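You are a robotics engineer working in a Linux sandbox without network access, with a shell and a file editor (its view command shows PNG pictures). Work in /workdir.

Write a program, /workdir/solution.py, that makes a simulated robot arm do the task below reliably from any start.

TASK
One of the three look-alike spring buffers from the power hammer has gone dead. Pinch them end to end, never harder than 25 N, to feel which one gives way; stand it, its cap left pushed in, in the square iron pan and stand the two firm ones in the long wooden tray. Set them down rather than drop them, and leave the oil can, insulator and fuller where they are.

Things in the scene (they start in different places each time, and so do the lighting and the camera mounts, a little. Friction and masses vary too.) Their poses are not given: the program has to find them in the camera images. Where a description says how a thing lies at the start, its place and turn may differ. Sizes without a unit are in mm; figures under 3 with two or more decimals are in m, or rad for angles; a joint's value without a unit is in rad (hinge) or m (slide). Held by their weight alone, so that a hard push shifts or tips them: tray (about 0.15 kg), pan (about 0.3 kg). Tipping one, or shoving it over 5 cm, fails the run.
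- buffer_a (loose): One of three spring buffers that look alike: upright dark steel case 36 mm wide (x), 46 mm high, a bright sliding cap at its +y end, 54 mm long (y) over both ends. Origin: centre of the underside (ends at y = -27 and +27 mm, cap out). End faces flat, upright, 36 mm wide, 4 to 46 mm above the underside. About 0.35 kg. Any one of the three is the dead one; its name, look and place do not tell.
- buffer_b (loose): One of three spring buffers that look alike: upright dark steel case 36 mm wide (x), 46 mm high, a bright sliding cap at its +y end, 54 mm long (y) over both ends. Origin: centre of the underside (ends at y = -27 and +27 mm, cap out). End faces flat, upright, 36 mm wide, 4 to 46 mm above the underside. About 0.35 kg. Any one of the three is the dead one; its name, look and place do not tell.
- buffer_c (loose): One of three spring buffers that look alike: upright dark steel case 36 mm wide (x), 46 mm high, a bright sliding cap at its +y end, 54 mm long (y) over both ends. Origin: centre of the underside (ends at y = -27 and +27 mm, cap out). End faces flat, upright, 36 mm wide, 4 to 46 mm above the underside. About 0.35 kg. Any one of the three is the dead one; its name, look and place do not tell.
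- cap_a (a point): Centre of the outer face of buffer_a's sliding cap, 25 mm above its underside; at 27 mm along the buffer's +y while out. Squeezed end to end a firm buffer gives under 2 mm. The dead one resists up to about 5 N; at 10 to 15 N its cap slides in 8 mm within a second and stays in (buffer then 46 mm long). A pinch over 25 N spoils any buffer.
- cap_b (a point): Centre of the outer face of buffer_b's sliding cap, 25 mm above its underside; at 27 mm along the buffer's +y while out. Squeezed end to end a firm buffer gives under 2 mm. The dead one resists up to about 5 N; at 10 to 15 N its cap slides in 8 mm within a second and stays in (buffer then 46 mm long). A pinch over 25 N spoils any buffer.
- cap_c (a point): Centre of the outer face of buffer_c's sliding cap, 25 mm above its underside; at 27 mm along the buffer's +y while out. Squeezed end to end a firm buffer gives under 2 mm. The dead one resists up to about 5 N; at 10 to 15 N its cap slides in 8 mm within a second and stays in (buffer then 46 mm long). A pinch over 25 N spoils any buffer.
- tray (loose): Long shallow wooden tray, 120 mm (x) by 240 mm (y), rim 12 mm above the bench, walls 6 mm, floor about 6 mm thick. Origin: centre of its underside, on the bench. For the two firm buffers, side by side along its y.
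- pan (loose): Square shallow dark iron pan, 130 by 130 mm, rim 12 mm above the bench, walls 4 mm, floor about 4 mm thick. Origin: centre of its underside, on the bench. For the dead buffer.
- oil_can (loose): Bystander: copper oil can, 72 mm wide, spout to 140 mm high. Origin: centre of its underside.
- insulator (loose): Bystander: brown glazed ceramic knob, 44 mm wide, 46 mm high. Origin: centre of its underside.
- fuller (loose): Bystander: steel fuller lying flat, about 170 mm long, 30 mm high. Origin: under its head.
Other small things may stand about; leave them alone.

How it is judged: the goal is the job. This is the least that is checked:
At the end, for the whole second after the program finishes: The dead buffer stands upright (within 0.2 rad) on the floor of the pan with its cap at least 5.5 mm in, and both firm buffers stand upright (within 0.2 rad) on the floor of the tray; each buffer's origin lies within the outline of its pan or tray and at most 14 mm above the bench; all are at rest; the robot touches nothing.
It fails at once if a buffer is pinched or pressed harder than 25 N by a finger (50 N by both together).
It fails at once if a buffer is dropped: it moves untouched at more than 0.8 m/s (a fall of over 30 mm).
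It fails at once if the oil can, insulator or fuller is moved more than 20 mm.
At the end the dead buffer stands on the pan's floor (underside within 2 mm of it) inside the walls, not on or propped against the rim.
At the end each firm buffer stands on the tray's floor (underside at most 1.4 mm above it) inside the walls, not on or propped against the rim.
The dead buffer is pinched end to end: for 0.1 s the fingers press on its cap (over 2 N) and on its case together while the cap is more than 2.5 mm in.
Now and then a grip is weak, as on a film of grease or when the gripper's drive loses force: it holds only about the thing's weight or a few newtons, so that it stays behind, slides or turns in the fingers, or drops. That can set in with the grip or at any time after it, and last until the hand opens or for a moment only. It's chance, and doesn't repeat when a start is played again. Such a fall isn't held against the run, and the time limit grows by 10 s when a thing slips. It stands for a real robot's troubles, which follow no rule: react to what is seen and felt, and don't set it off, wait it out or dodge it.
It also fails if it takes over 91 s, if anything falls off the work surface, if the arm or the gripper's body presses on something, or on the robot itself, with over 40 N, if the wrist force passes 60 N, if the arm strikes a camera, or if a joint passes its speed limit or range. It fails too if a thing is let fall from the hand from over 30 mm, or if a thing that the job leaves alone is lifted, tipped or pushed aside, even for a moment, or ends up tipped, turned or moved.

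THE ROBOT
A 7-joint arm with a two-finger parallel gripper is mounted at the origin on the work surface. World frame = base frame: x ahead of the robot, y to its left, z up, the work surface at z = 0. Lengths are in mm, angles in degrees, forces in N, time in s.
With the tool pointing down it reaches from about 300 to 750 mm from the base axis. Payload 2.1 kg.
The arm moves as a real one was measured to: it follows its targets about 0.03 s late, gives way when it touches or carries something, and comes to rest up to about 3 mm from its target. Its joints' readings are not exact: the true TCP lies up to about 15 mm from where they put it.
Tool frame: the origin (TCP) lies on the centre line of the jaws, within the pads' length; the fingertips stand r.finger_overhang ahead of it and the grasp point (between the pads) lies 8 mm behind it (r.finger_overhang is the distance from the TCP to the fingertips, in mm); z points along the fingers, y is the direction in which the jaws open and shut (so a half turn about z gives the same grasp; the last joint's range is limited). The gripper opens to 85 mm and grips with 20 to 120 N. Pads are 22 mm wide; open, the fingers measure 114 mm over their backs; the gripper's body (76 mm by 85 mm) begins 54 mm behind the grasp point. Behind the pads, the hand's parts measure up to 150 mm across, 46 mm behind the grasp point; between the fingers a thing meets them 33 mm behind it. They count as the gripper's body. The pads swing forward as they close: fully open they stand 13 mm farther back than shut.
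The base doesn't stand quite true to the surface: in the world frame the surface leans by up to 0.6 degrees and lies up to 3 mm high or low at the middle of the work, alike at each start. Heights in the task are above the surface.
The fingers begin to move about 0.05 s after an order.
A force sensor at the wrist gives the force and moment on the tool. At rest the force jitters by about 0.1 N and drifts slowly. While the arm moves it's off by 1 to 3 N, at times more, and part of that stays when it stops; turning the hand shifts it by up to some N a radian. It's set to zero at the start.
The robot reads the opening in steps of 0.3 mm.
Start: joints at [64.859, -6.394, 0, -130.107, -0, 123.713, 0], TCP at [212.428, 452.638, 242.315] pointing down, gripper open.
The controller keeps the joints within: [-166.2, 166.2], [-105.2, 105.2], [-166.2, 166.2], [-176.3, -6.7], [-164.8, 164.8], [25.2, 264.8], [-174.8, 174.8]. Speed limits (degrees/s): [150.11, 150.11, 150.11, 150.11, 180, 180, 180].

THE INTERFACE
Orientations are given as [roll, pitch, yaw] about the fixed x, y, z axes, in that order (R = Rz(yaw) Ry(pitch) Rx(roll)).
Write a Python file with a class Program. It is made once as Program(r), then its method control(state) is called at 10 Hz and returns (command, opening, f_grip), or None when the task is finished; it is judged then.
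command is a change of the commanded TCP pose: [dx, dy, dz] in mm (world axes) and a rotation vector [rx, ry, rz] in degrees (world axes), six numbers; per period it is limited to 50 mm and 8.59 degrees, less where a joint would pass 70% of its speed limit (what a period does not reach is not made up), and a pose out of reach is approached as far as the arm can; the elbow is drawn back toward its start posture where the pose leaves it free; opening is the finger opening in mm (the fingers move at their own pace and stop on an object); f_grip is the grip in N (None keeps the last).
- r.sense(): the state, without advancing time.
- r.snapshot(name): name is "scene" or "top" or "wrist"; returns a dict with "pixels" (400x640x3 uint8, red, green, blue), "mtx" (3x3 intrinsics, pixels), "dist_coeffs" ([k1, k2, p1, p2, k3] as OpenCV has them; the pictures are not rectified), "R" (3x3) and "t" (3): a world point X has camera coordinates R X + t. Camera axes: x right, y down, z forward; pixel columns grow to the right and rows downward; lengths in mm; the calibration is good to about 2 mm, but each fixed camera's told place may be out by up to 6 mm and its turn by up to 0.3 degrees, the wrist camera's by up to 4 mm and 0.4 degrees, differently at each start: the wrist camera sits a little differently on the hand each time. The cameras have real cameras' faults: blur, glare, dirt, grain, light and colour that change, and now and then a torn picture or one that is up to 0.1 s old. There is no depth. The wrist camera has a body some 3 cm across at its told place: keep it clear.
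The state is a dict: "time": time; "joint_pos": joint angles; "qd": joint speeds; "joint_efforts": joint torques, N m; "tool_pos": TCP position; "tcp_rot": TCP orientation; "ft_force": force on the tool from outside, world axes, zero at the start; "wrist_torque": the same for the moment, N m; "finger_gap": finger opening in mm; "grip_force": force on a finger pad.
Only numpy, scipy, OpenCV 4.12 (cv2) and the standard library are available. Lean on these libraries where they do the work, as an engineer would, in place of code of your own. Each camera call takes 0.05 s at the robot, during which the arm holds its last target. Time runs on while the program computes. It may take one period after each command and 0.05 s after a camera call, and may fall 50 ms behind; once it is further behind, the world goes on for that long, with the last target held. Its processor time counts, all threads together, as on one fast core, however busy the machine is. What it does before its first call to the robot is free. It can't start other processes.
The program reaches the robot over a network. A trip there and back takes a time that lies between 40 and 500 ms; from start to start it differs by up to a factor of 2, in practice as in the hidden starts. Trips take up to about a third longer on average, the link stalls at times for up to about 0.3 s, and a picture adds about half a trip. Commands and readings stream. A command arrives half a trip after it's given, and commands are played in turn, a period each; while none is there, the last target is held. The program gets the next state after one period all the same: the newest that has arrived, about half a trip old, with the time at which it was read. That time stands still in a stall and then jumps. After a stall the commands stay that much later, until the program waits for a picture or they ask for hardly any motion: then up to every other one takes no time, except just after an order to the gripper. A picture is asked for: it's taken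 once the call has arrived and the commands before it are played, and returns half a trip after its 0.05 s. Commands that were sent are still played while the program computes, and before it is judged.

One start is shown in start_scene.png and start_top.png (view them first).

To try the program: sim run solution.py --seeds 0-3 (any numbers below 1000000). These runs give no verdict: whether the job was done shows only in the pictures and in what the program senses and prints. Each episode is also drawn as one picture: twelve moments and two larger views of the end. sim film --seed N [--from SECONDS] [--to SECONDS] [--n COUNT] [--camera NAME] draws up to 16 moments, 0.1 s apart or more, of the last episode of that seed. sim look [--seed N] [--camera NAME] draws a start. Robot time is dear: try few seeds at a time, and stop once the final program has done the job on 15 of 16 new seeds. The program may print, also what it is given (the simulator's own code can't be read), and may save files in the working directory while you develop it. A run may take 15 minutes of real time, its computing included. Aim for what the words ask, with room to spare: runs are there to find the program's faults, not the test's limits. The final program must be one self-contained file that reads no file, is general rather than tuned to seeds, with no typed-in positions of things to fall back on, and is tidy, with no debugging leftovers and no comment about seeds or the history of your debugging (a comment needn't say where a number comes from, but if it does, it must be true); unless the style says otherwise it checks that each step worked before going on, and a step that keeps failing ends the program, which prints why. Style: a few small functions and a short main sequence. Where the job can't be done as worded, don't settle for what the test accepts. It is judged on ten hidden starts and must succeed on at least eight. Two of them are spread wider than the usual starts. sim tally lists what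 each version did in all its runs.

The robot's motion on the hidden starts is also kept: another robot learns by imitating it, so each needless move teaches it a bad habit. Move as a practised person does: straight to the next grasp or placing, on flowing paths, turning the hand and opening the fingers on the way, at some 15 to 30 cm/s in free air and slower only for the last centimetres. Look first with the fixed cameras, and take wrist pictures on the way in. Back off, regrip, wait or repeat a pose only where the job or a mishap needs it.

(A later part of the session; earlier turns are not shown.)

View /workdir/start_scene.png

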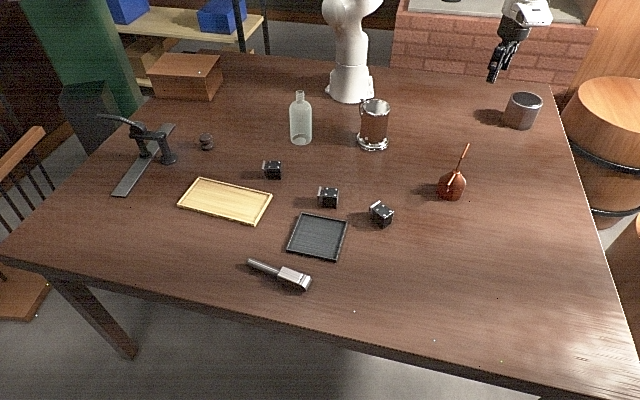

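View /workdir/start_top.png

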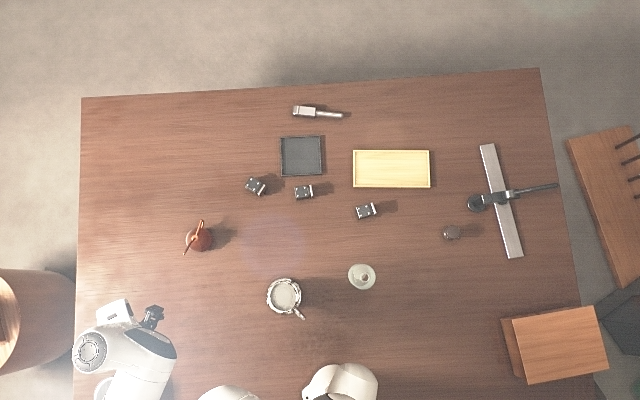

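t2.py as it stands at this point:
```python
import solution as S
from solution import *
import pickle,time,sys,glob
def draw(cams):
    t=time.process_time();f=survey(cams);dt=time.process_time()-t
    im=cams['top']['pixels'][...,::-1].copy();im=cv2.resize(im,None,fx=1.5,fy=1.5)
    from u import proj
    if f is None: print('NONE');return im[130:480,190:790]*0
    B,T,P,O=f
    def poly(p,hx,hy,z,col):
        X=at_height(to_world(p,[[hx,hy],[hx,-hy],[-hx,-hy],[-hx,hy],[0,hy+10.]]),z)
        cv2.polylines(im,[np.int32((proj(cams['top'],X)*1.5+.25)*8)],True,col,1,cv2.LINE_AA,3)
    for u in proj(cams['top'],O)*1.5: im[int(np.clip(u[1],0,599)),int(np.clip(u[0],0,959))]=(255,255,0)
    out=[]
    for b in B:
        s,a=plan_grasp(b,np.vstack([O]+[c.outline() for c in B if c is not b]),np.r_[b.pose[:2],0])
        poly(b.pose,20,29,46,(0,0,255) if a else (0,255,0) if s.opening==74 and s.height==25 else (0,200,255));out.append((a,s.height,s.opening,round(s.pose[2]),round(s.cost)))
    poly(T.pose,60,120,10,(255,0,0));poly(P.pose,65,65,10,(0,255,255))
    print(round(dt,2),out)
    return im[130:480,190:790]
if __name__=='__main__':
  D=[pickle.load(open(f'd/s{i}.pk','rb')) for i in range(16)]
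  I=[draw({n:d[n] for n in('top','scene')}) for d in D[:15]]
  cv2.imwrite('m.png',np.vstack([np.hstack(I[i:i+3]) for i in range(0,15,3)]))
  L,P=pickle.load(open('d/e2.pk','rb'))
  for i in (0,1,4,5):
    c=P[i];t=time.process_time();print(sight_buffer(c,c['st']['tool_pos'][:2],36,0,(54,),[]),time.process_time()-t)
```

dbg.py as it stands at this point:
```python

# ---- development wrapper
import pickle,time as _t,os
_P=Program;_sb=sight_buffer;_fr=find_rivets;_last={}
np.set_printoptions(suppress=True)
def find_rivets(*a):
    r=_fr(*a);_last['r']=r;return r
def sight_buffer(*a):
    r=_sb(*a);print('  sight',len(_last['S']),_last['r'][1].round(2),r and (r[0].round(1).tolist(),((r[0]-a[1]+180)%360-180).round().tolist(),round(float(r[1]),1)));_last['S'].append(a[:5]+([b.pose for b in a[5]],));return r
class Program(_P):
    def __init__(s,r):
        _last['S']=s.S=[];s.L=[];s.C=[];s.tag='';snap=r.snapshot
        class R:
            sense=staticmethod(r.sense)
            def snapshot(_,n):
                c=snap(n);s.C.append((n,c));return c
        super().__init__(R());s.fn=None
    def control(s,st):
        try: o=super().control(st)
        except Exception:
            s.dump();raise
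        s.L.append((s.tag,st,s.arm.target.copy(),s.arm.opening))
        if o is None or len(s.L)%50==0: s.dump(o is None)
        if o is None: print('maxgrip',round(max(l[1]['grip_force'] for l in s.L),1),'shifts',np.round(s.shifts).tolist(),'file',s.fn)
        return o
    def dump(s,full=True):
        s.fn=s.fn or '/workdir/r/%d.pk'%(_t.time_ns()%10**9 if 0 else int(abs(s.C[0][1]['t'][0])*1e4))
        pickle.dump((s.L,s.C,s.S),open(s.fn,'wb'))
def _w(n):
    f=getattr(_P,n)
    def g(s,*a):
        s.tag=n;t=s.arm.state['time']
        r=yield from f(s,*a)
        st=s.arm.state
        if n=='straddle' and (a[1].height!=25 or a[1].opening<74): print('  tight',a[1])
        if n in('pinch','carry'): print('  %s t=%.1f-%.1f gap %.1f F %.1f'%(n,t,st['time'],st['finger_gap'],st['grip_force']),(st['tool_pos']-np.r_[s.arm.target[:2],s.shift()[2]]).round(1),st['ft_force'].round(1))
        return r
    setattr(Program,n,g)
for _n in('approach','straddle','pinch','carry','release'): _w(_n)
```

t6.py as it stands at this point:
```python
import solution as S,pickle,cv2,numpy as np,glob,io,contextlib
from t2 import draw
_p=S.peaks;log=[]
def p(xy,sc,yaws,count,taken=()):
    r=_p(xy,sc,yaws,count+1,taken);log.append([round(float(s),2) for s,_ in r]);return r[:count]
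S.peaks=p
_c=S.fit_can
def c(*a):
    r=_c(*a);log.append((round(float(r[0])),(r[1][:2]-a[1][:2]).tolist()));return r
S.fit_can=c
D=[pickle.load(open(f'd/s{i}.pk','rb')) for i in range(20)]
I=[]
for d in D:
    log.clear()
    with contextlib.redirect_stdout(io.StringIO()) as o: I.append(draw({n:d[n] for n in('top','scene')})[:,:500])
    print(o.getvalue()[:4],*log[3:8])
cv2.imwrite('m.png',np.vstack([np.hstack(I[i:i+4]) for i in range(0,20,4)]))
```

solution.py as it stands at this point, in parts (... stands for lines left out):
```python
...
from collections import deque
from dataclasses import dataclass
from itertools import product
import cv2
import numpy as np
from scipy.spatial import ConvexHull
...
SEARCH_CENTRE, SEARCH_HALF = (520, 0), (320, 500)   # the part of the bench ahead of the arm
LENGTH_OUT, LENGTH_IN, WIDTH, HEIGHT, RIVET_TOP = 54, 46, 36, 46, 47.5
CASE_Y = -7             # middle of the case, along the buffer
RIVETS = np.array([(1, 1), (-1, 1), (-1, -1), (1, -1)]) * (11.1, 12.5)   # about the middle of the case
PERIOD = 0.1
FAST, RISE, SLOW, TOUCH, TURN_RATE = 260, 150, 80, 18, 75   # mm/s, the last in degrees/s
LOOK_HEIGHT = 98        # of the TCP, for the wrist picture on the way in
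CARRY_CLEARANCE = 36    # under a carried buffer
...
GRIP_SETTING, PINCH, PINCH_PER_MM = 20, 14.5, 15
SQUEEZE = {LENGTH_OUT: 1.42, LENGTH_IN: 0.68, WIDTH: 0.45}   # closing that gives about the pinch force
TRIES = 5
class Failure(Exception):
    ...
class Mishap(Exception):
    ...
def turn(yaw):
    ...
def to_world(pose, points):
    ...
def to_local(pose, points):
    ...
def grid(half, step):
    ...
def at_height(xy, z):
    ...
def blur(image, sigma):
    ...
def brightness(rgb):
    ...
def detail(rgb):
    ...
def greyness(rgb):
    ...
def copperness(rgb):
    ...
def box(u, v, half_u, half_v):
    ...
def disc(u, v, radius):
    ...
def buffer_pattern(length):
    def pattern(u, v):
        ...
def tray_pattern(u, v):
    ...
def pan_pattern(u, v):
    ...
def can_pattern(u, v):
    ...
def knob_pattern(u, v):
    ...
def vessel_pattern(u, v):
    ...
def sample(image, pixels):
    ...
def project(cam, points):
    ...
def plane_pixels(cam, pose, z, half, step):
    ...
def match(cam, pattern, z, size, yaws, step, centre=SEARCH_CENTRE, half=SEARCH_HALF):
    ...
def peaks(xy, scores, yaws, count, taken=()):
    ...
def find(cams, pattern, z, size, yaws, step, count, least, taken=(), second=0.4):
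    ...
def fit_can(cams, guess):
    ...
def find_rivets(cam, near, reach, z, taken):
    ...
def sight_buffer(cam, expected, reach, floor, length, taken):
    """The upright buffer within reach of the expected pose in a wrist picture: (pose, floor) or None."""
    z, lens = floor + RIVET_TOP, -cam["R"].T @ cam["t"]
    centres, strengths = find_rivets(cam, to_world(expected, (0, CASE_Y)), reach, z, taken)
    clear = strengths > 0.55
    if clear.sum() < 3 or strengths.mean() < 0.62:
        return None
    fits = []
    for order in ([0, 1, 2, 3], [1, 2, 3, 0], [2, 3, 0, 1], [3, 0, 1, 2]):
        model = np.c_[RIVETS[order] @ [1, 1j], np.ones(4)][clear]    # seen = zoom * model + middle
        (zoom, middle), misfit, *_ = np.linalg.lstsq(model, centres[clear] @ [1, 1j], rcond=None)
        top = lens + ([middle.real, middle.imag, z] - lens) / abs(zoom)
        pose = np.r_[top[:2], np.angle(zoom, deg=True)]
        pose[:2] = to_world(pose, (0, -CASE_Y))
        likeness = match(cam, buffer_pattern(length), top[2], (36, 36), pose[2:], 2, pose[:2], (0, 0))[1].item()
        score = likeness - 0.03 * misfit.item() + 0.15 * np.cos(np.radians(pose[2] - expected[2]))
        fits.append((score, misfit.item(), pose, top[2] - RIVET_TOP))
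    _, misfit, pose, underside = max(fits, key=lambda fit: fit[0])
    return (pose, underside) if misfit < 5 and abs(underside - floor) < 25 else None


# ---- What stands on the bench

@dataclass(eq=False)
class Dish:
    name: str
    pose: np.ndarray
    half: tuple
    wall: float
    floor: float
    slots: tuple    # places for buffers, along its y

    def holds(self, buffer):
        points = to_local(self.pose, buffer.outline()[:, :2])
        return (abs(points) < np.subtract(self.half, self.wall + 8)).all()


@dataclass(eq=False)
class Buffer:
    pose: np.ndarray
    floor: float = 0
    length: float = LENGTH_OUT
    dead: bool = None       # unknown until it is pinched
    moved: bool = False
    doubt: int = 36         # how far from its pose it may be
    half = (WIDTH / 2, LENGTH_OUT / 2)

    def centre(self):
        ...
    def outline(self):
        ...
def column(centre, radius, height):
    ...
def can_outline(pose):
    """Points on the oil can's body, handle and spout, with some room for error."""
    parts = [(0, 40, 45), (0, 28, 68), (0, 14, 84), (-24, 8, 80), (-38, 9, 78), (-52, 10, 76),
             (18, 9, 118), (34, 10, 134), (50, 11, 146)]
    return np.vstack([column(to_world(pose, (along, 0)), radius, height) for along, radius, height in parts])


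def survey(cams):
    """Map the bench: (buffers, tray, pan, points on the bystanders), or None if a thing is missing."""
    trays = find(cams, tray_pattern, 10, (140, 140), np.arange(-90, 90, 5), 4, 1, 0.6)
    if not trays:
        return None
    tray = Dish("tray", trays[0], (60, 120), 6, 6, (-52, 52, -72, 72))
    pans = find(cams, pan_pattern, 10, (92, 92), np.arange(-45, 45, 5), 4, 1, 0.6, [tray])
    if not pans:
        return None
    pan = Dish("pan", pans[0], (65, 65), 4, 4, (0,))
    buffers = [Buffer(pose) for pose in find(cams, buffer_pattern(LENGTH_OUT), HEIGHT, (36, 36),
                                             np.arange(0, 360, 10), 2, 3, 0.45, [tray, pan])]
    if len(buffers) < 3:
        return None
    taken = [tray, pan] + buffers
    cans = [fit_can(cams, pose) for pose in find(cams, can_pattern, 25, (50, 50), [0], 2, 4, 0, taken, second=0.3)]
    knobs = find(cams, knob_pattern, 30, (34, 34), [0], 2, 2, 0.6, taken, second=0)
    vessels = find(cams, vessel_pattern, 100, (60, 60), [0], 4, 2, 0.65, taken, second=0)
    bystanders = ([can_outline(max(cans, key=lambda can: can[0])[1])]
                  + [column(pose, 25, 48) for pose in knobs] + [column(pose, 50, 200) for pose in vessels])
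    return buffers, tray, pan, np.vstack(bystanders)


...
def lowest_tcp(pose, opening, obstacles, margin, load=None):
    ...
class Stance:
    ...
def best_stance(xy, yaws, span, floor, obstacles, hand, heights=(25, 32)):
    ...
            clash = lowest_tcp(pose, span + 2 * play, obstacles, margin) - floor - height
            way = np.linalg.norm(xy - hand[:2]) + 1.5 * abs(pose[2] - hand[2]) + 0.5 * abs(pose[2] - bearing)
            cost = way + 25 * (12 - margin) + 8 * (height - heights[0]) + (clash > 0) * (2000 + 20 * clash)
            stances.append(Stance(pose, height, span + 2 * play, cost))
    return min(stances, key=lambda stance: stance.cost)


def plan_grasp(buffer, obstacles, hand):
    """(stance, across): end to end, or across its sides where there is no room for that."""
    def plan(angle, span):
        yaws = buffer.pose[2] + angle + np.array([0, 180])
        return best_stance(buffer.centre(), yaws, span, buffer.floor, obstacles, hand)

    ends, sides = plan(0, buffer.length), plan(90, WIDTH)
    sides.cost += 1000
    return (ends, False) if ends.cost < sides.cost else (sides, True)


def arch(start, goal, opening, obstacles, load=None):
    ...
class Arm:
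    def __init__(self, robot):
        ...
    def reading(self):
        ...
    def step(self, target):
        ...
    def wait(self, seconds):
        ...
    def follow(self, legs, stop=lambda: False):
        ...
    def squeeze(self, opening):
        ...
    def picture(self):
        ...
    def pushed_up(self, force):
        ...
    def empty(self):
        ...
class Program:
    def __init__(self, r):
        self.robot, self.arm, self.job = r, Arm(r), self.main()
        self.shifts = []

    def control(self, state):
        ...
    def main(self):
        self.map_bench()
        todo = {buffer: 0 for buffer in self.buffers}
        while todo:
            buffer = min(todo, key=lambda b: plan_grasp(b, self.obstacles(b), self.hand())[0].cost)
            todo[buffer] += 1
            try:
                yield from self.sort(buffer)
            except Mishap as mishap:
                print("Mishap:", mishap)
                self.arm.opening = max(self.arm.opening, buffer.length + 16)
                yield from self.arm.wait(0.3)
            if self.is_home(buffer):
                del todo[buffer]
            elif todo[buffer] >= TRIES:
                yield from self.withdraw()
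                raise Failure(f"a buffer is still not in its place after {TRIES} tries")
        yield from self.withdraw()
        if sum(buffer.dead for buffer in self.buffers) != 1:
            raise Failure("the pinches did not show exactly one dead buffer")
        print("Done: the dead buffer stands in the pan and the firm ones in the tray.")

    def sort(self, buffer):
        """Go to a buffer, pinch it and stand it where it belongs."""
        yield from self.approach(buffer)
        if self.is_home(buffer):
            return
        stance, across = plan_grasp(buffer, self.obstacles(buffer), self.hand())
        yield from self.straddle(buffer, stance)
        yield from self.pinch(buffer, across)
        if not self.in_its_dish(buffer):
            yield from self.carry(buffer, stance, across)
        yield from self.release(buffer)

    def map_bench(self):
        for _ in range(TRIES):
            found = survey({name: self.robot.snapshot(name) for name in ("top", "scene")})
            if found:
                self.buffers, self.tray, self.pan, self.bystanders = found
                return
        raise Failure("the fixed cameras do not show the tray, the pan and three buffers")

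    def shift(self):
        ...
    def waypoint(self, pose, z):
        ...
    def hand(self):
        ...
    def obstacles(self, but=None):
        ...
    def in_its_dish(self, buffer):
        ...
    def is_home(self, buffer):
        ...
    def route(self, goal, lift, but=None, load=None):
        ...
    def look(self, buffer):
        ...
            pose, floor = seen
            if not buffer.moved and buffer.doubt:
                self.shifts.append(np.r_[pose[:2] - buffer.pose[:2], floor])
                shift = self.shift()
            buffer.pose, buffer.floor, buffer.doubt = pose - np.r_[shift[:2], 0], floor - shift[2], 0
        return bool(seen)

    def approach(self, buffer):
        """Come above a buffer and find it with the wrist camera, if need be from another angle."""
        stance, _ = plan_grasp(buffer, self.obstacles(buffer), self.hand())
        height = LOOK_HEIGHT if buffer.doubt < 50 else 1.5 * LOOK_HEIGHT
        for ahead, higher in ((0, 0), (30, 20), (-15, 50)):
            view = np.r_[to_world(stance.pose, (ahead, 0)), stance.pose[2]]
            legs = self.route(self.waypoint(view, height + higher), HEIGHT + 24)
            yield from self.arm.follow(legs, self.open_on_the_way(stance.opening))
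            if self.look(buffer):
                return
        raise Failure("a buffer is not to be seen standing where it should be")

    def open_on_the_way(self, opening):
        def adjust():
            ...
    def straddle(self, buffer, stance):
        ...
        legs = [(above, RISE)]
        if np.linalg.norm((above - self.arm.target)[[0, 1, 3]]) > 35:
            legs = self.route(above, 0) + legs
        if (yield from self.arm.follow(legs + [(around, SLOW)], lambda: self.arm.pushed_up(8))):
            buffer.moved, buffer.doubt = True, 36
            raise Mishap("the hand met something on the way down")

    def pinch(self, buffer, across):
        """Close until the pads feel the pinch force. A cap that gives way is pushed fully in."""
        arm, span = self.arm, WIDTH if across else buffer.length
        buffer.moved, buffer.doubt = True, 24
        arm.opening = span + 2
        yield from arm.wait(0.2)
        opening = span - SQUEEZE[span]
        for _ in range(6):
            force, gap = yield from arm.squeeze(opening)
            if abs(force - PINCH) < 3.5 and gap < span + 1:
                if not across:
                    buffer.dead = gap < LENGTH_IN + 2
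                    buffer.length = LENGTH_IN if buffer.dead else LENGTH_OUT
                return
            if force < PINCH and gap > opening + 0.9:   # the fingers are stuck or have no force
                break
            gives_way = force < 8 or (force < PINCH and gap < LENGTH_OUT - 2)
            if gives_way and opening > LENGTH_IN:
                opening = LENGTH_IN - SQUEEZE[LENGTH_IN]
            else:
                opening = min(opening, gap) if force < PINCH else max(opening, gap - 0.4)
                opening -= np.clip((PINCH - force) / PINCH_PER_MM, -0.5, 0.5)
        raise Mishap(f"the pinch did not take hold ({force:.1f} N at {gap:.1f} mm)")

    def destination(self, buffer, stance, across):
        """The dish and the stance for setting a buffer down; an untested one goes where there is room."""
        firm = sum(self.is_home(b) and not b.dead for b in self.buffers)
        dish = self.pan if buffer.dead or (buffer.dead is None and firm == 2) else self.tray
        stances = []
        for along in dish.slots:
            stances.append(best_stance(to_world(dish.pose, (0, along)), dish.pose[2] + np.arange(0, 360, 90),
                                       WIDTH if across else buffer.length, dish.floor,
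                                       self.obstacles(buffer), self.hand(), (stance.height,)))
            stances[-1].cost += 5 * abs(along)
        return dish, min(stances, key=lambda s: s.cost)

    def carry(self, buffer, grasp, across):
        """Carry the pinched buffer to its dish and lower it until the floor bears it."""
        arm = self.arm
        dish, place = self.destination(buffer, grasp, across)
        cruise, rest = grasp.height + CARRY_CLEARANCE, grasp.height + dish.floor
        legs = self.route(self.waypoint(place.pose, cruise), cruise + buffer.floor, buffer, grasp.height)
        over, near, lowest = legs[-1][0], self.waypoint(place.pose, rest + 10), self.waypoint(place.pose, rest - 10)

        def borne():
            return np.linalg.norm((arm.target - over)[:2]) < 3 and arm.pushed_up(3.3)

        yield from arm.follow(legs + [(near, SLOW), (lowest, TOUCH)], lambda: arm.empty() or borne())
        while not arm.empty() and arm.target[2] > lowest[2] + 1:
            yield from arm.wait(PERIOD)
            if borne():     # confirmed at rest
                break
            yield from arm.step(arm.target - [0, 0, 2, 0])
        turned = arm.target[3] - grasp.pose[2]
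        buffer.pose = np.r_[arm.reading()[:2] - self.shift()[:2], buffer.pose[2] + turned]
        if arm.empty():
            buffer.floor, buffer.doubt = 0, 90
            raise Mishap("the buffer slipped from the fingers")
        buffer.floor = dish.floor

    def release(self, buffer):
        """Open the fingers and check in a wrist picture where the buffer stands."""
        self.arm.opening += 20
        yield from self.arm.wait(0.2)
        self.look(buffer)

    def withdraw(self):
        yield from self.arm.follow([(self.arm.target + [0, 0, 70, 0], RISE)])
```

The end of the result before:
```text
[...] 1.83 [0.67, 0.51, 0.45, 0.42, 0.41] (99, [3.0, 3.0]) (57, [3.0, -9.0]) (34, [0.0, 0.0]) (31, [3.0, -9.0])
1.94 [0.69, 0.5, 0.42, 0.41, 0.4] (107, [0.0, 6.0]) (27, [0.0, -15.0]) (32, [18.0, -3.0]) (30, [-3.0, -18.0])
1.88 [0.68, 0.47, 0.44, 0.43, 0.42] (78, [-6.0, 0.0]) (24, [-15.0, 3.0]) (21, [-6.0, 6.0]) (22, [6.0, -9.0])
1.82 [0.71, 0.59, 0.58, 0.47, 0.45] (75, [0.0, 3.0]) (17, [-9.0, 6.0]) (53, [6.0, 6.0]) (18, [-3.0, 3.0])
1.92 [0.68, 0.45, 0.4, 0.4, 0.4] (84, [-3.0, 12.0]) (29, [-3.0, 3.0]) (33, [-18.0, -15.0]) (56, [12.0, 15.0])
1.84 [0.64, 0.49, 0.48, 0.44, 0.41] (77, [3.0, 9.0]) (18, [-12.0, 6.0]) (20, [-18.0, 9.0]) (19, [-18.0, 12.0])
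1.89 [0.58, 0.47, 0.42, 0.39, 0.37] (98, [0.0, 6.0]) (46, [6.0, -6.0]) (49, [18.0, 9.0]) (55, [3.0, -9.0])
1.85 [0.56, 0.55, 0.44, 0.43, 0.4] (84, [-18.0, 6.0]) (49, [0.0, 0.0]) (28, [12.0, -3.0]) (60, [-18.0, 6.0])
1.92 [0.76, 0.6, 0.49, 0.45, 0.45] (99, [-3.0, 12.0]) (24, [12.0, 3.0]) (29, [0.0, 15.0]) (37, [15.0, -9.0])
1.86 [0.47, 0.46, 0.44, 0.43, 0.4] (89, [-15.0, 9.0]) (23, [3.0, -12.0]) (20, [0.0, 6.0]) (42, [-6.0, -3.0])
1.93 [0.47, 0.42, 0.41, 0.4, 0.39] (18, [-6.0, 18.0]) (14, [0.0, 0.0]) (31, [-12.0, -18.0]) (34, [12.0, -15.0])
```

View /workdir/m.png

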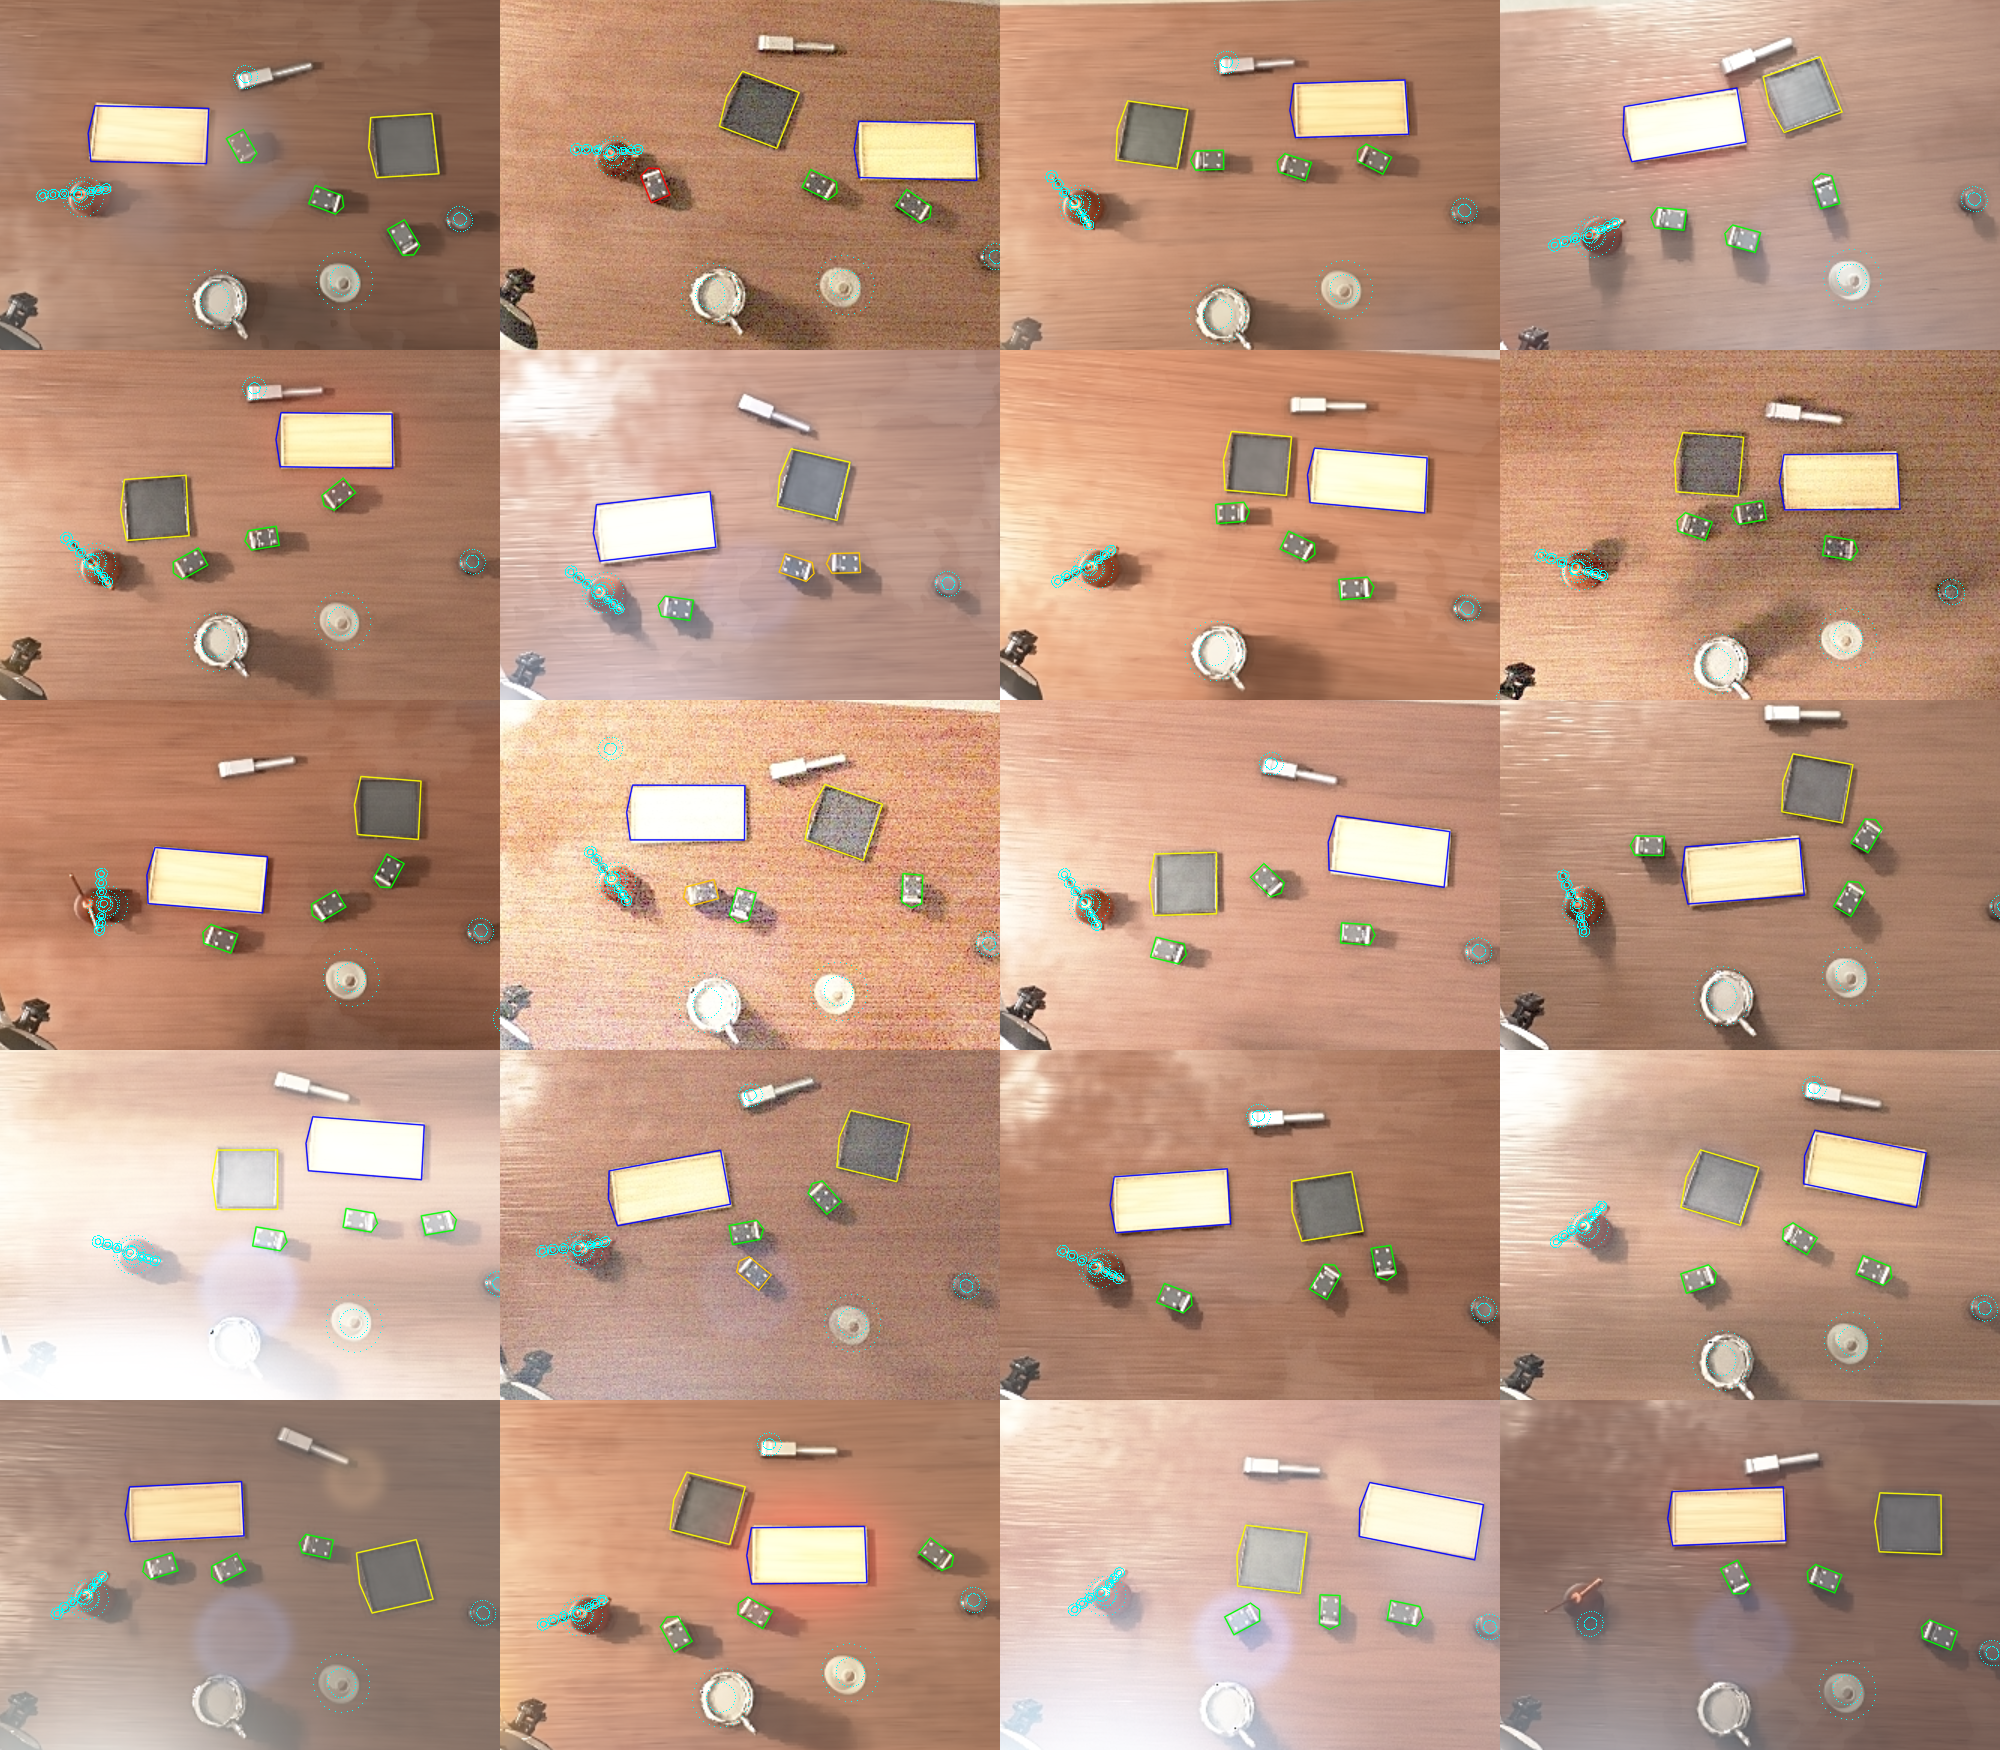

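```bash
cd /workdir; python3 - <<'E'
s=open('solution.py').read()
def rep(a,b):
    global s
    assert a in s,a
    s=s.replace(a,b)
def sub(a,b,new):
    global s
    i=s.index(a);j=s.index(b,i);s=s[:i]+new+s[j:]
rep("[0], 2, 4, 0, taken, second=0.3)","[0], 2, 8, 0, taken, second=0.1)")
rep("(-24, 8, 80), (-38, 9, 78), (-52, 10, 76)","(-26, 8, 80), (-42, 9, 78), (-56, 10, 76)")
rep('''    if clear.sum() < 3 or strengths.mean() < 0.62:''','''    if clear.sum() < 3 or np.sort(strengths)[1:].mean() < 0.76:''')
# motion part
rep('''        self.shifts = []
''','''        self.shifts = []    # from the map to the arm's readings, one per buffer first seen
        self.stance = None  # the one in use
''')
sub("                self.arm.opening = max(","            if self.is_home",'''                self.arm.opening = self.stance.opening
                yield from self.arm.wait(0.3)
''')
sub("    def sort(","    def map_bench",'''    def sort(self, buffer):
        """Go to a buffer, pinch it and stand it where it belongs."""
        yield from self.approach(buffer)
        if self.is_home(buffer):
            return
        self.stance, across = self.grasp(buffer)
        yield from self.straddle(buffer)
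        yield from self.pinch(buffer, across)
        if not self.in_its_dish(buffer):
            yield from self.carry(buffer, across)
        yield from self.release(buffer)

''')
rep("key=lambda b: plan_grasp(b, self.obstacles(b), self.hand())[0].cost","key=lambda b: self.grasp(b)[0].cost")
sub("def plan_grasp","def arch","")
sub("    def approach(","    def pinch(",'''    def grasp(self, buffer):
        """(stance, across): end to end, or across its sides to move it out of a tight spot first."""
        def plan(angle, span):
            yaws = buffer.pose[2] + angle + np.array([0, 180])
            return best_stance(buffer.centre(), yaws, span, buffer.floor, self.obstacles(buffer), self.hand())

        ends, sides = plan(0, buffer.length), plan(90, WIDTH)
        sides.cost += 1000
        return (ends, False) if ends.cost < sides.cost or buffer.shifted_clear else (sides, True)

    def approach(self, buffer):
        """Come above a buffer and find it with the wrist camera, if need be from another angle."""
        stance, _ = self.grasp(buffer)
        views = [(0, 0), (30, 20), (-15, 50)] if buffer.doubt < LOST else [(25, 45), (55, 70), (0, 90)]
        for ahead, higher in views:
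            view = np.r_[to_world(stance.pose, (ahead, 0)), stance.pose[2]]
            legs = self.route(self.waypoint(view, LOOK_HEIGHT + higher), HEIGHT + 24)
            for command, _, grip in self.arm.follow(legs):
                if self.arm.target[2] > self.shift()[2] + HEIGHT + 20:
                    self.arm.opening = stance.opening
                yield command, self.arm.opening, grip
            if self.look(buffer):
                return
        raise Failure("a buffer is not to be seen standing where it should be; it may have toppled")

    def straddle(self, buffer):
        """Bring the open fingers down on either side of a buffer."""
        arm, stance = self.arm, self.stance
        arm.opening = stance.opening
        above, around = (self.waypoint(stance.pose, buffer.floor + z) for z in (HEIGHT + 22, stance.height))
        legs = [(above, RISE), (around, SLOW)]
        if np.linalg.norm((above - arm.target)[[0, 1, 3]]) > 35:
            legs = self.route(above + [0, 0, 15, 0], 0, buffer) + legs
        if (yield from arm.follow(legs, lambda: arm.pushed_up(8))):
            buffer.moved, buffer.doubt = True, 36
            raise Mishap("the hand met something on the way down")

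''')
sub("    def destination(","    def withdraw",'''    def destination(self, buffer, across):
        """The dish and the stance for setting a buffer down; an untested one goes where there is room."""
        firm = sum(self.is_home(b) and not b.dead for b in self.buffers)
        dish = self.pan if buffer.dead or (buffer.dead is None and firm == 2) else self.tray
        stances = []
        for along in dish.slots:
            stances.append(best_stance(to_world(dish.pose, (0, along)), dish.pose[2] + np.arange(0, 360, 90),
                                       WIDTH if across else buffer.length, dish.floor,
                                       self.obstacles(buffer), self.hand(), (self.stance.height,)))
            stances[-1].cost += 5 * abs(along)
        return dish, min(stances, key=lambda stance: stance.cost)

    def carry(self, buffer, across):
        """Carry the pinched buffer to its dish and lower it until the floor bears it."""
        arm, grasp = self.arm, self.stance
        dish, place = self.destination(buffer, across)
        cruise, rest = grasp.height + CARRY_CLEARANCE, grasp.height + dish.floor
        over, near, lowest = (self.waypoint(place.pose, z) for z in (cruise, rest + 10, rest - 10))

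        def arrived():
            return np.linalg.norm((arm.target - over)[:2]) < 3

        def borne():
            return arrived() and arm.pushed_up(3.3)

        # A stop is confirmed at rest; after a false alarm the move goes on from where it is.
        while not borne() and not (arrived() and arm.target[2] < lowest[2] + 1):
            legs = [] if arrived() else self.route(over, cruise + buffer.floor, buffer, grasp.height)
            legs += [(near, SLOW)] if legs or arm.target[2] > near[2] else []
            yield from arm.follow(legs + [(lowest, TOUCH)], lambda: arm.empty() or borne())
            here = arm.reading()[:2] - self.shift()[:2]
            yield from arm.wait(0.3 if arm.empty() else PERIOD)
            if arm.empty():
                break
        buffer.pose = np.r_[here, buffer.pose[2] + arm.target[3] - grasp.pose[2]]
        if arm.empty():
            buffer.floor, buffer.doubt, buffer.shifted_clear = 0, LOST, False
            raise Mishap("the buffer slipped from the fingers")
        buffer.floor, buffer.shifted_clear, self.stance = dish.floor, across, place

    def release(self, buffer):
        """Open the fingers and check in a wrist picture where the buffer stands."""
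        self.arm.opening = self.stance.opening
        yield from self.arm.wait(0.2)
        self.look(buffer)

''')
rep("        while not borne() and not (arrived() and arm.target[2] < lowest[2] + 1):\n","        while True:\n")
rep("            if arm.empty():\n                break\n","            if arm.empty() or borne() or arm.target[2] < lowest[2] + 1 and arrived():\n                break\n")
rep('''    moved: bool = False
    doubt: int = 36         # how far from its pose it may be
''','''    moved: bool = False
    shifted_clear: bool = False     # just moved out of a tight spot
    doubt: int = 36         # how far from its pose it may be; 0 once the wrist camera has seen it
''')
rep("TRIES = 5\n","LOST = 90               # how far from the hand a buffer that slipped is looked for\nTRIES = 5\n")
open('solution.py','w').write(s)
t=open('t2.py').read().replace("s,a=plan_grasp(b,np.vstack([O]+[c.outline() for c in B if c is not b]),np.r_[b.pose[:2],0])","s=best_stance(b.centre(),b.pose[2]+np.array([0,180]),54,0,np.vstack([O]+[c.outline() for c in B if c is not b]),np.r_[b.pose[:2],0]);a=s.cost>2000")
open('t2.py','w').write(t)
t=open('dbg.py').read().replace("(a[1].height!=25 or a[1].opening<74): print('  tight',a[1])","(s.stance.height!=25 or s.stance.opening<a[0].length+20): print('  tight',s.stance)")
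open('dbg.py','w').write(t)
t=open('t6.py').read().replace("*log[3:8])","*[l[0] for l in log[4:12]])");open('t6.py','w').write(t)
E
python3 t6.py; sed -n '/^class Arm/,$p' solution.py
```

```text
2.26 79 25 37 37 26 44 32 47
2.19 87 35 53 69 31 29 26 60
2.21 111 18 28 24 29 31 27 40
2.21 101 42 33 31 19 43 38 41
2.23 82 23 64 36 55 18 23 27
2.21 83 30 33 34 30 28 29 25
2.21 105 24 68 19 39 25 37 17
2.21 104 53 45 33 36 48 74 33
2.2  38 78 18 20 53 29 37 31
2.19 99 33 57 47 44 38 32 73
2.21 106 27 32 23 26 40 45 48
2.2  78 21 24 22 36 26 37 55
2.22 75 53 17 15 18 18 16 17
2.2  84 29 28 33 28 56 51 30
2.2  77 19 18 20 23 27 21 16
2.2  98 47 31 31 49 49 28 48
2.19 43 84 28 43 17 61 35 29
2.19 99 22 29 30 41 37 30 16
2.19 23 20 28 36 42 88 26 21
2.2  18 17 14 19 31 57 53 26
class Arm:
    def __init__(self, robot):
        self.robot, self.state = robot, robot.sense()
        self.target = self.reading()    # commanded (x, y, z, yaw)
        self.opening = self.state["finger_gap"]
        self.lifts = deque([0.0], 12)   # recent upward forces on the hand

    def reading(self):
        return np.r_[self.state["tool_pos"], self.state["tcp_rot"][2]]

    def step(self, target):
        delta, self.target = target - self.target, target
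        self.lifts.append(self.state["ft_force"][2])
        yield np.r_[delta[:3], 0, 0, delta[3]], self.opening, GRIP_SETTING

    def wait(self, seconds):
        """Hold still until the readings have moved on by this much."""
        until = self.state["time"] + seconds - PERIOD / 2
        while self.state["time"] < until:
            yield from self.step(self.target)

    def follow(self, legs, stop=lambda: False):
        """Pass through (waypoint, speed) legs with rounded corners; True if `stop` cut it short."""
        points = np.array([self.target] + [point for point, _ in legs])
        moves = np.diff(points, axis=0)
        spans = np.maximum(np.linalg.norm(moves[:, :3], axis=1) / [speed for _, speed in legs],
                           abs(moves[:, 3]) / TURN_RATE)
        times = np.r_[0, np.cumsum(spans + 1e-6)]
        ticks = np.linspace(0, times[-1], int(times[-1] / PERIOD) + 2)
        steps = [np.convolve(np.diff(np.interp(ticks, times, axis)), [0.08, 0.25, 0.34, 0.25, 0.08])
                 for axis in points.T]
        for delta in np.transpose(steps):
            if stop():
                return True
            yield from self.step(self.target + delta)
        return False

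    def squeeze(self, opening):
        """Ease the fingers to an opening and let them settle; returns the pad force and the gap."""
        for self.opening in np.linspace(self.opening, opening, int(abs(opening - self.opening) / 1.3) + 2)[1:]:
            yield from self.step(self.target)
        yield from self.wait(0.3)
        for _ in range(5):
            if abs(self.state["finger_gap"] - opening) > 0.6:
                yield from self.wait(PERIOD)
        return self.state["grip_force"], self.state["finger_gap"]

    def picture(self):
        """Take a wrist picture, and take up any motion that the controller has cut off."""
        cam = self.robot.snapshot("wrist")
        self.state = self.robot.sense()
        miss = self.reading() - self.target
        miss[3] = (miss[3] + 180) % 360 - 180
        self.target = self.target + np.where(abs(miss) > 6, miss, 0)
        return cam

    def pushed_up(self, force):
        """Whether something has just begun to push the hand upward by this much."""
        return self.state["ft_force"][2] > np.median(self.lifts) + force

    def empty(self):
        return self.state["grip_force"] < 0.5


# ---- The job

class Program:
    def __init__(self, r):
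        self.robot, self.arm, self.job = r, Arm(r), self.main()
        self.shifts = []    # from the map to the arm's readings, one per buffer first seen
        self.stance = None  # the one in use

    def control(self, state):
        self.arm.state = state
        try:
            return next(self.job, None)
        except Failure as why:
            print("Stopped:", why)
            return None

    def main(self):
        self.map_bench()
        todo = {buffer: 0 for buffer in self.buffers}
        while todo:
            buffer = min(todo, key=lambda b: self.grasp(b)[0].cost)
            todo[buffer] += 1
            try:
                yield from self.sort(buffer)
            except Mishap as mishap:
                print("Mishap:", mishap)
                self.arm.opening = self.stance.opening
                yield from self.arm.wait(0.3)
            if self.is_home(buffer):
                del todo[buffer]
            elif todo[buffer] >= TRIES:
                yield from self.withdraw()
                raise Failure(f"a buffer is still not in its place after {TRIES} tries")
        yield from self.withdraw()
        if sum(buffer.dead for buffer in self.buffers) != 1:
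            raise Failure("the pinches did not show exactly one dead buffer")
        print("Done: the dead buffer stands in the pan and the firm ones in the tray.")

    def sort(self, buffer):
        """Go to a buffer, pinch it and stand it where it belongs."""
        yield from self.approach(buffer)
        if self.is_home(buffer):
            return
        self.stance, across = self.grasp(buffer)
        yield from self.straddle(buffer)
        yield from self.pinch(buffer, across)
        if not self.in_its_dish(buffer):
            yield from self.carry(buffer, across)
        yield from self.release(buffer)

    def map_bench(self):
        for _ in range(TRIES):
            found = survey({name: self.robot.snapshot(name) for name in ("top", "scene")})
            if found:
                self.buffers, self.tray, self.pan, self.bystanders = found
                return
        raise Failure("the fixed cameras do not show the tray, the pan and three buffers")

    def shift(self):
        return np.mean(self.shifts, 0) if self.shifts else np.zeros(3)

    def waypoint(self, pose, z):
        """A map pose and height as a target for the arm."""
        return np.r_[np.r_[pose[:2], z] + self.shift(), pose[2]]

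    def hand(self):
        return np.r_[self.arm.target[:2] - self.shift()[:2], self.arm.target[3]]

    def obstacles(self, but=None):
        return np.vstack([self.bystanders] + [b.outline() for b in self.buffers if b is not but])

    def in_its_dish(self, buffer):
        return buffer.dead is not None and (self.pan if buffer.dead else self.tray).holds(buffer)

    def is_home(self, buffer):
        return not buffer.doubt and self.in_its_dish(buffer)

    def route(self, goal, lift, but=None, load=None):
        """Legs that rise to the height `lift` or more, and then arch over to the goal."""
        start = self.arm.target.copy()
        start[2] = max(start[2], lift + self.shift()[2])
        first, *rest = arch(start, goal, self.arm.opening, self.obstacles(but) + self.shift(), load)
        return [(first, RISE)] + [(point, FAST) for point in rest]

    def look(self, buffer):
        """Update a buffer from a wrist picture; False if it is not seen standing."""
        shift = self.shift()
        others = [Buffer(b.pose + np.r_[shift[:2], 0]) for b in self.buffers if b is not buffer]
        seen = sight_buffer(self.arm.picture(), buffer.pose + np.r_[shift[:2], 0], buffer.doubt,
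                            buffer.floor + shift[2], buffer.length, others)
        if seen:
            pose, floor = seen
            if not buffer.moved and buffer.doubt:
                self.shifts.append(np.r_[pose[:2] - buffer.pose[:2], floor])
                shift = self.shift()
            buffer.pose, buffer.floor, buffer.doubt = pose - np.r_[shift[:2], 0], floor - shift[2], 0
        return bool(seen)

    def grasp(self, buffer):
        """(stance, across): end to end, or across its sides to move it out of a tight spot first."""
        def plan(angle, span):
            yaws = buffer.pose[2] + angle + np.array([0, 180])
            return best_stance(buffer.centre(), yaws, span, buffer.floor, self.obstacles(buffer), self.hand())

        ends, sides = plan(0, buffer.length), plan(90, WIDTH)
        sides.cost += 1000
        return (ends, False) if ends.cost < sides.cost or buffer.shifted_clear else (sides, True)

    def approach(self, buffer):
        """Come above a buffer and find it with the wrist camera, if need be from another angle."""
        stance, _ = self.grasp(buffer)
        views = [(0, 0), (30, 20), (-15, 50)] if buffer.doubt < LOST else [(25, 45), (55, 70), (0, 90)]
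        for ahead, higher in views:
            view = np.r_[to_world(stance.pose, (ahead, 0)), stance.pose[2]]
            legs = self.route(self.waypoint(view, LOOK_HEIGHT + higher), HEIGHT + 24)
            for command, _, grip in self.arm.follow(legs):
                if self.arm.target[2] > self.shift()[2] + HEIGHT + 20:
                    self.arm.opening = stance.opening
                yield command, self.arm.opening, grip
            if self.look(buffer):
                return
        raise Failure("a buffer is not to be seen standing where it should be; it may have toppled")

    def straddle(self, buffer):
        """Bring the open fingers down on either side of a buffer."""
        arm, stance = self.arm, self.stance
        arm.opening = stance.opening
        above, around = (self.waypoint(stance.pose, buffer.floor + z) for z in (HEIGHT + 22, stance.height))
        legs = [(above, RISE), (around, SLOW)]
        if np.linalg.norm((above - arm.target)[[0, 1, 3]]) > 35:
            legs = self.route(above + [0, 0, 15, 0], 0, buffer) + legs
        if (yield from arm.follow(legs, lambda: arm.pushed_up(8))):
            buffer.moved, buffer.doubt = True, 36
            raise Mishap("the hand met something on the way down")

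    def pinch(self, buffer, across):
        """Close until the pads feel the pinch force. A cap that gives way is pushed fully in."""
        arm, span = self.arm, WIDTH if across else buffer.length
        buffer.moved, buffer.doubt = True, 24
        arm.opening = span + 2
        yield from arm.wait(0.2)
        opening = span - SQUEEZE[span]
        for _ in range(6):
            force, gap = yield from arm.squeeze(opening)
            if abs(force - PINCH) < 3.5 and gap < span + 1:
                if not across:
                    buffer.dead = gap < LENGTH_IN + 2
                    buffer.length = LENGTH_IN if buffer.dead else LENGTH_OUT
                return
            if force < PINCH and gap > opening + 0.9:   # the fingers are stuck or have no force
                break
            gives_way = force < 8 or (force < PINCH and gap < LENGTH_OUT - 2)
            if gives_way and opening > LENGTH_IN:
                opening = LENGTH_IN - SQUEEZE[LENGTH_IN]
            else:
                opening = min(opening, gap) if force < PINCH else max(opening, gap - 0.4)
                opening -= np.clip((PINCH - force) / PINCH_PER_MM, -0.5, 0.5)
        raise Mishap(f"the pinch did not take hold ({force:.1f} N at {gap:.1f} mm)")

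    def destination(self, buffer, across):
        """The dish and the stance for setting a buffer down; an untested one goes where there is room."""
        firm = sum(self.is_home(b) and not b.dead for b in self.buffers)
        dish = self.pan if buffer.dead or (buffer.dead is None and firm == 2) else self.tray
        stances = []
        for along in dish.slots:
            stances.append(best_stance(to_world(dish.pose, (0, along)), dish.pose[2] + np.arange(0, 360, 90),
                                       WIDTH if across else buffer.length, dish.floor,
                                       self.obstacles(buffer), self.hand(), (self.stance.height,)))
            stances[-1].cost += 5 * abs(along)
        return dish, min(stances, key=lambda stance: stance.cost)

    def carry(self, buffer, across):
        """Carry the pinched buffer to its dish and lower it until the floor bears it."""
        arm, grasp = self.arm, self.stance
        dish, place = self.destination(buffer, across)
        cruise, rest = grasp.height + CARRY_CLEARANCE, grasp.height + dish.floor
        over, near, lowest = (self.waypoint(place.pose, z) for z in (cruise, rest + 10, rest - 10))

        def arrived():
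            return np.linalg.norm((arm.target - over)[:2]) < 3

        def borne():
            return arrived() and arm.pushed_up(3.3)

        # A stop is confirmed at rest; after a false alarm the move goes on from where it is.
        while True:
            legs = [] if arrived() else self.route(over, cruise + buffer.floor, buffer, grasp.height)
            legs += [(near, SLOW)] if legs or arm.target[2] > near[2] else []
            yield from arm.follow(legs + [(lowest, TOUCH)], lambda: arm.empty() or borne())
            here = arm.reading()[:2] - self.shift()[:2]
            yield from arm.wait(0.3 if arm.empty() else PERIOD)
            if arm.empty() or borne() or arm.target[2] < lowest[2] + 1 and arrived():
                break
        buffer.pose = np.r_[here, buffer.pose[2] + arm.target[3] - grasp.pose[2]]
        if arm.empty():
            buffer.floor, buffer.doubt, buffer.shifted_clear = 0, LOST, False
            raise Mishap("the buffer slipped from the fingers")
        buffer.floor, buffer.shifted_clear, self.stance = dish.floor, across, place

    def release(self, buffer):
        """Open the fingers and check in a wrist picture where the buffer stands."""
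        self.arm.opening = self.stance.opening
        yield from self.arm.wait(0.2)
        self.look(buffer)

    def withdraw(self):
        yield from self.arm.follow([(self.arm.target + [0, 0, 70, 0], RISE)])
```

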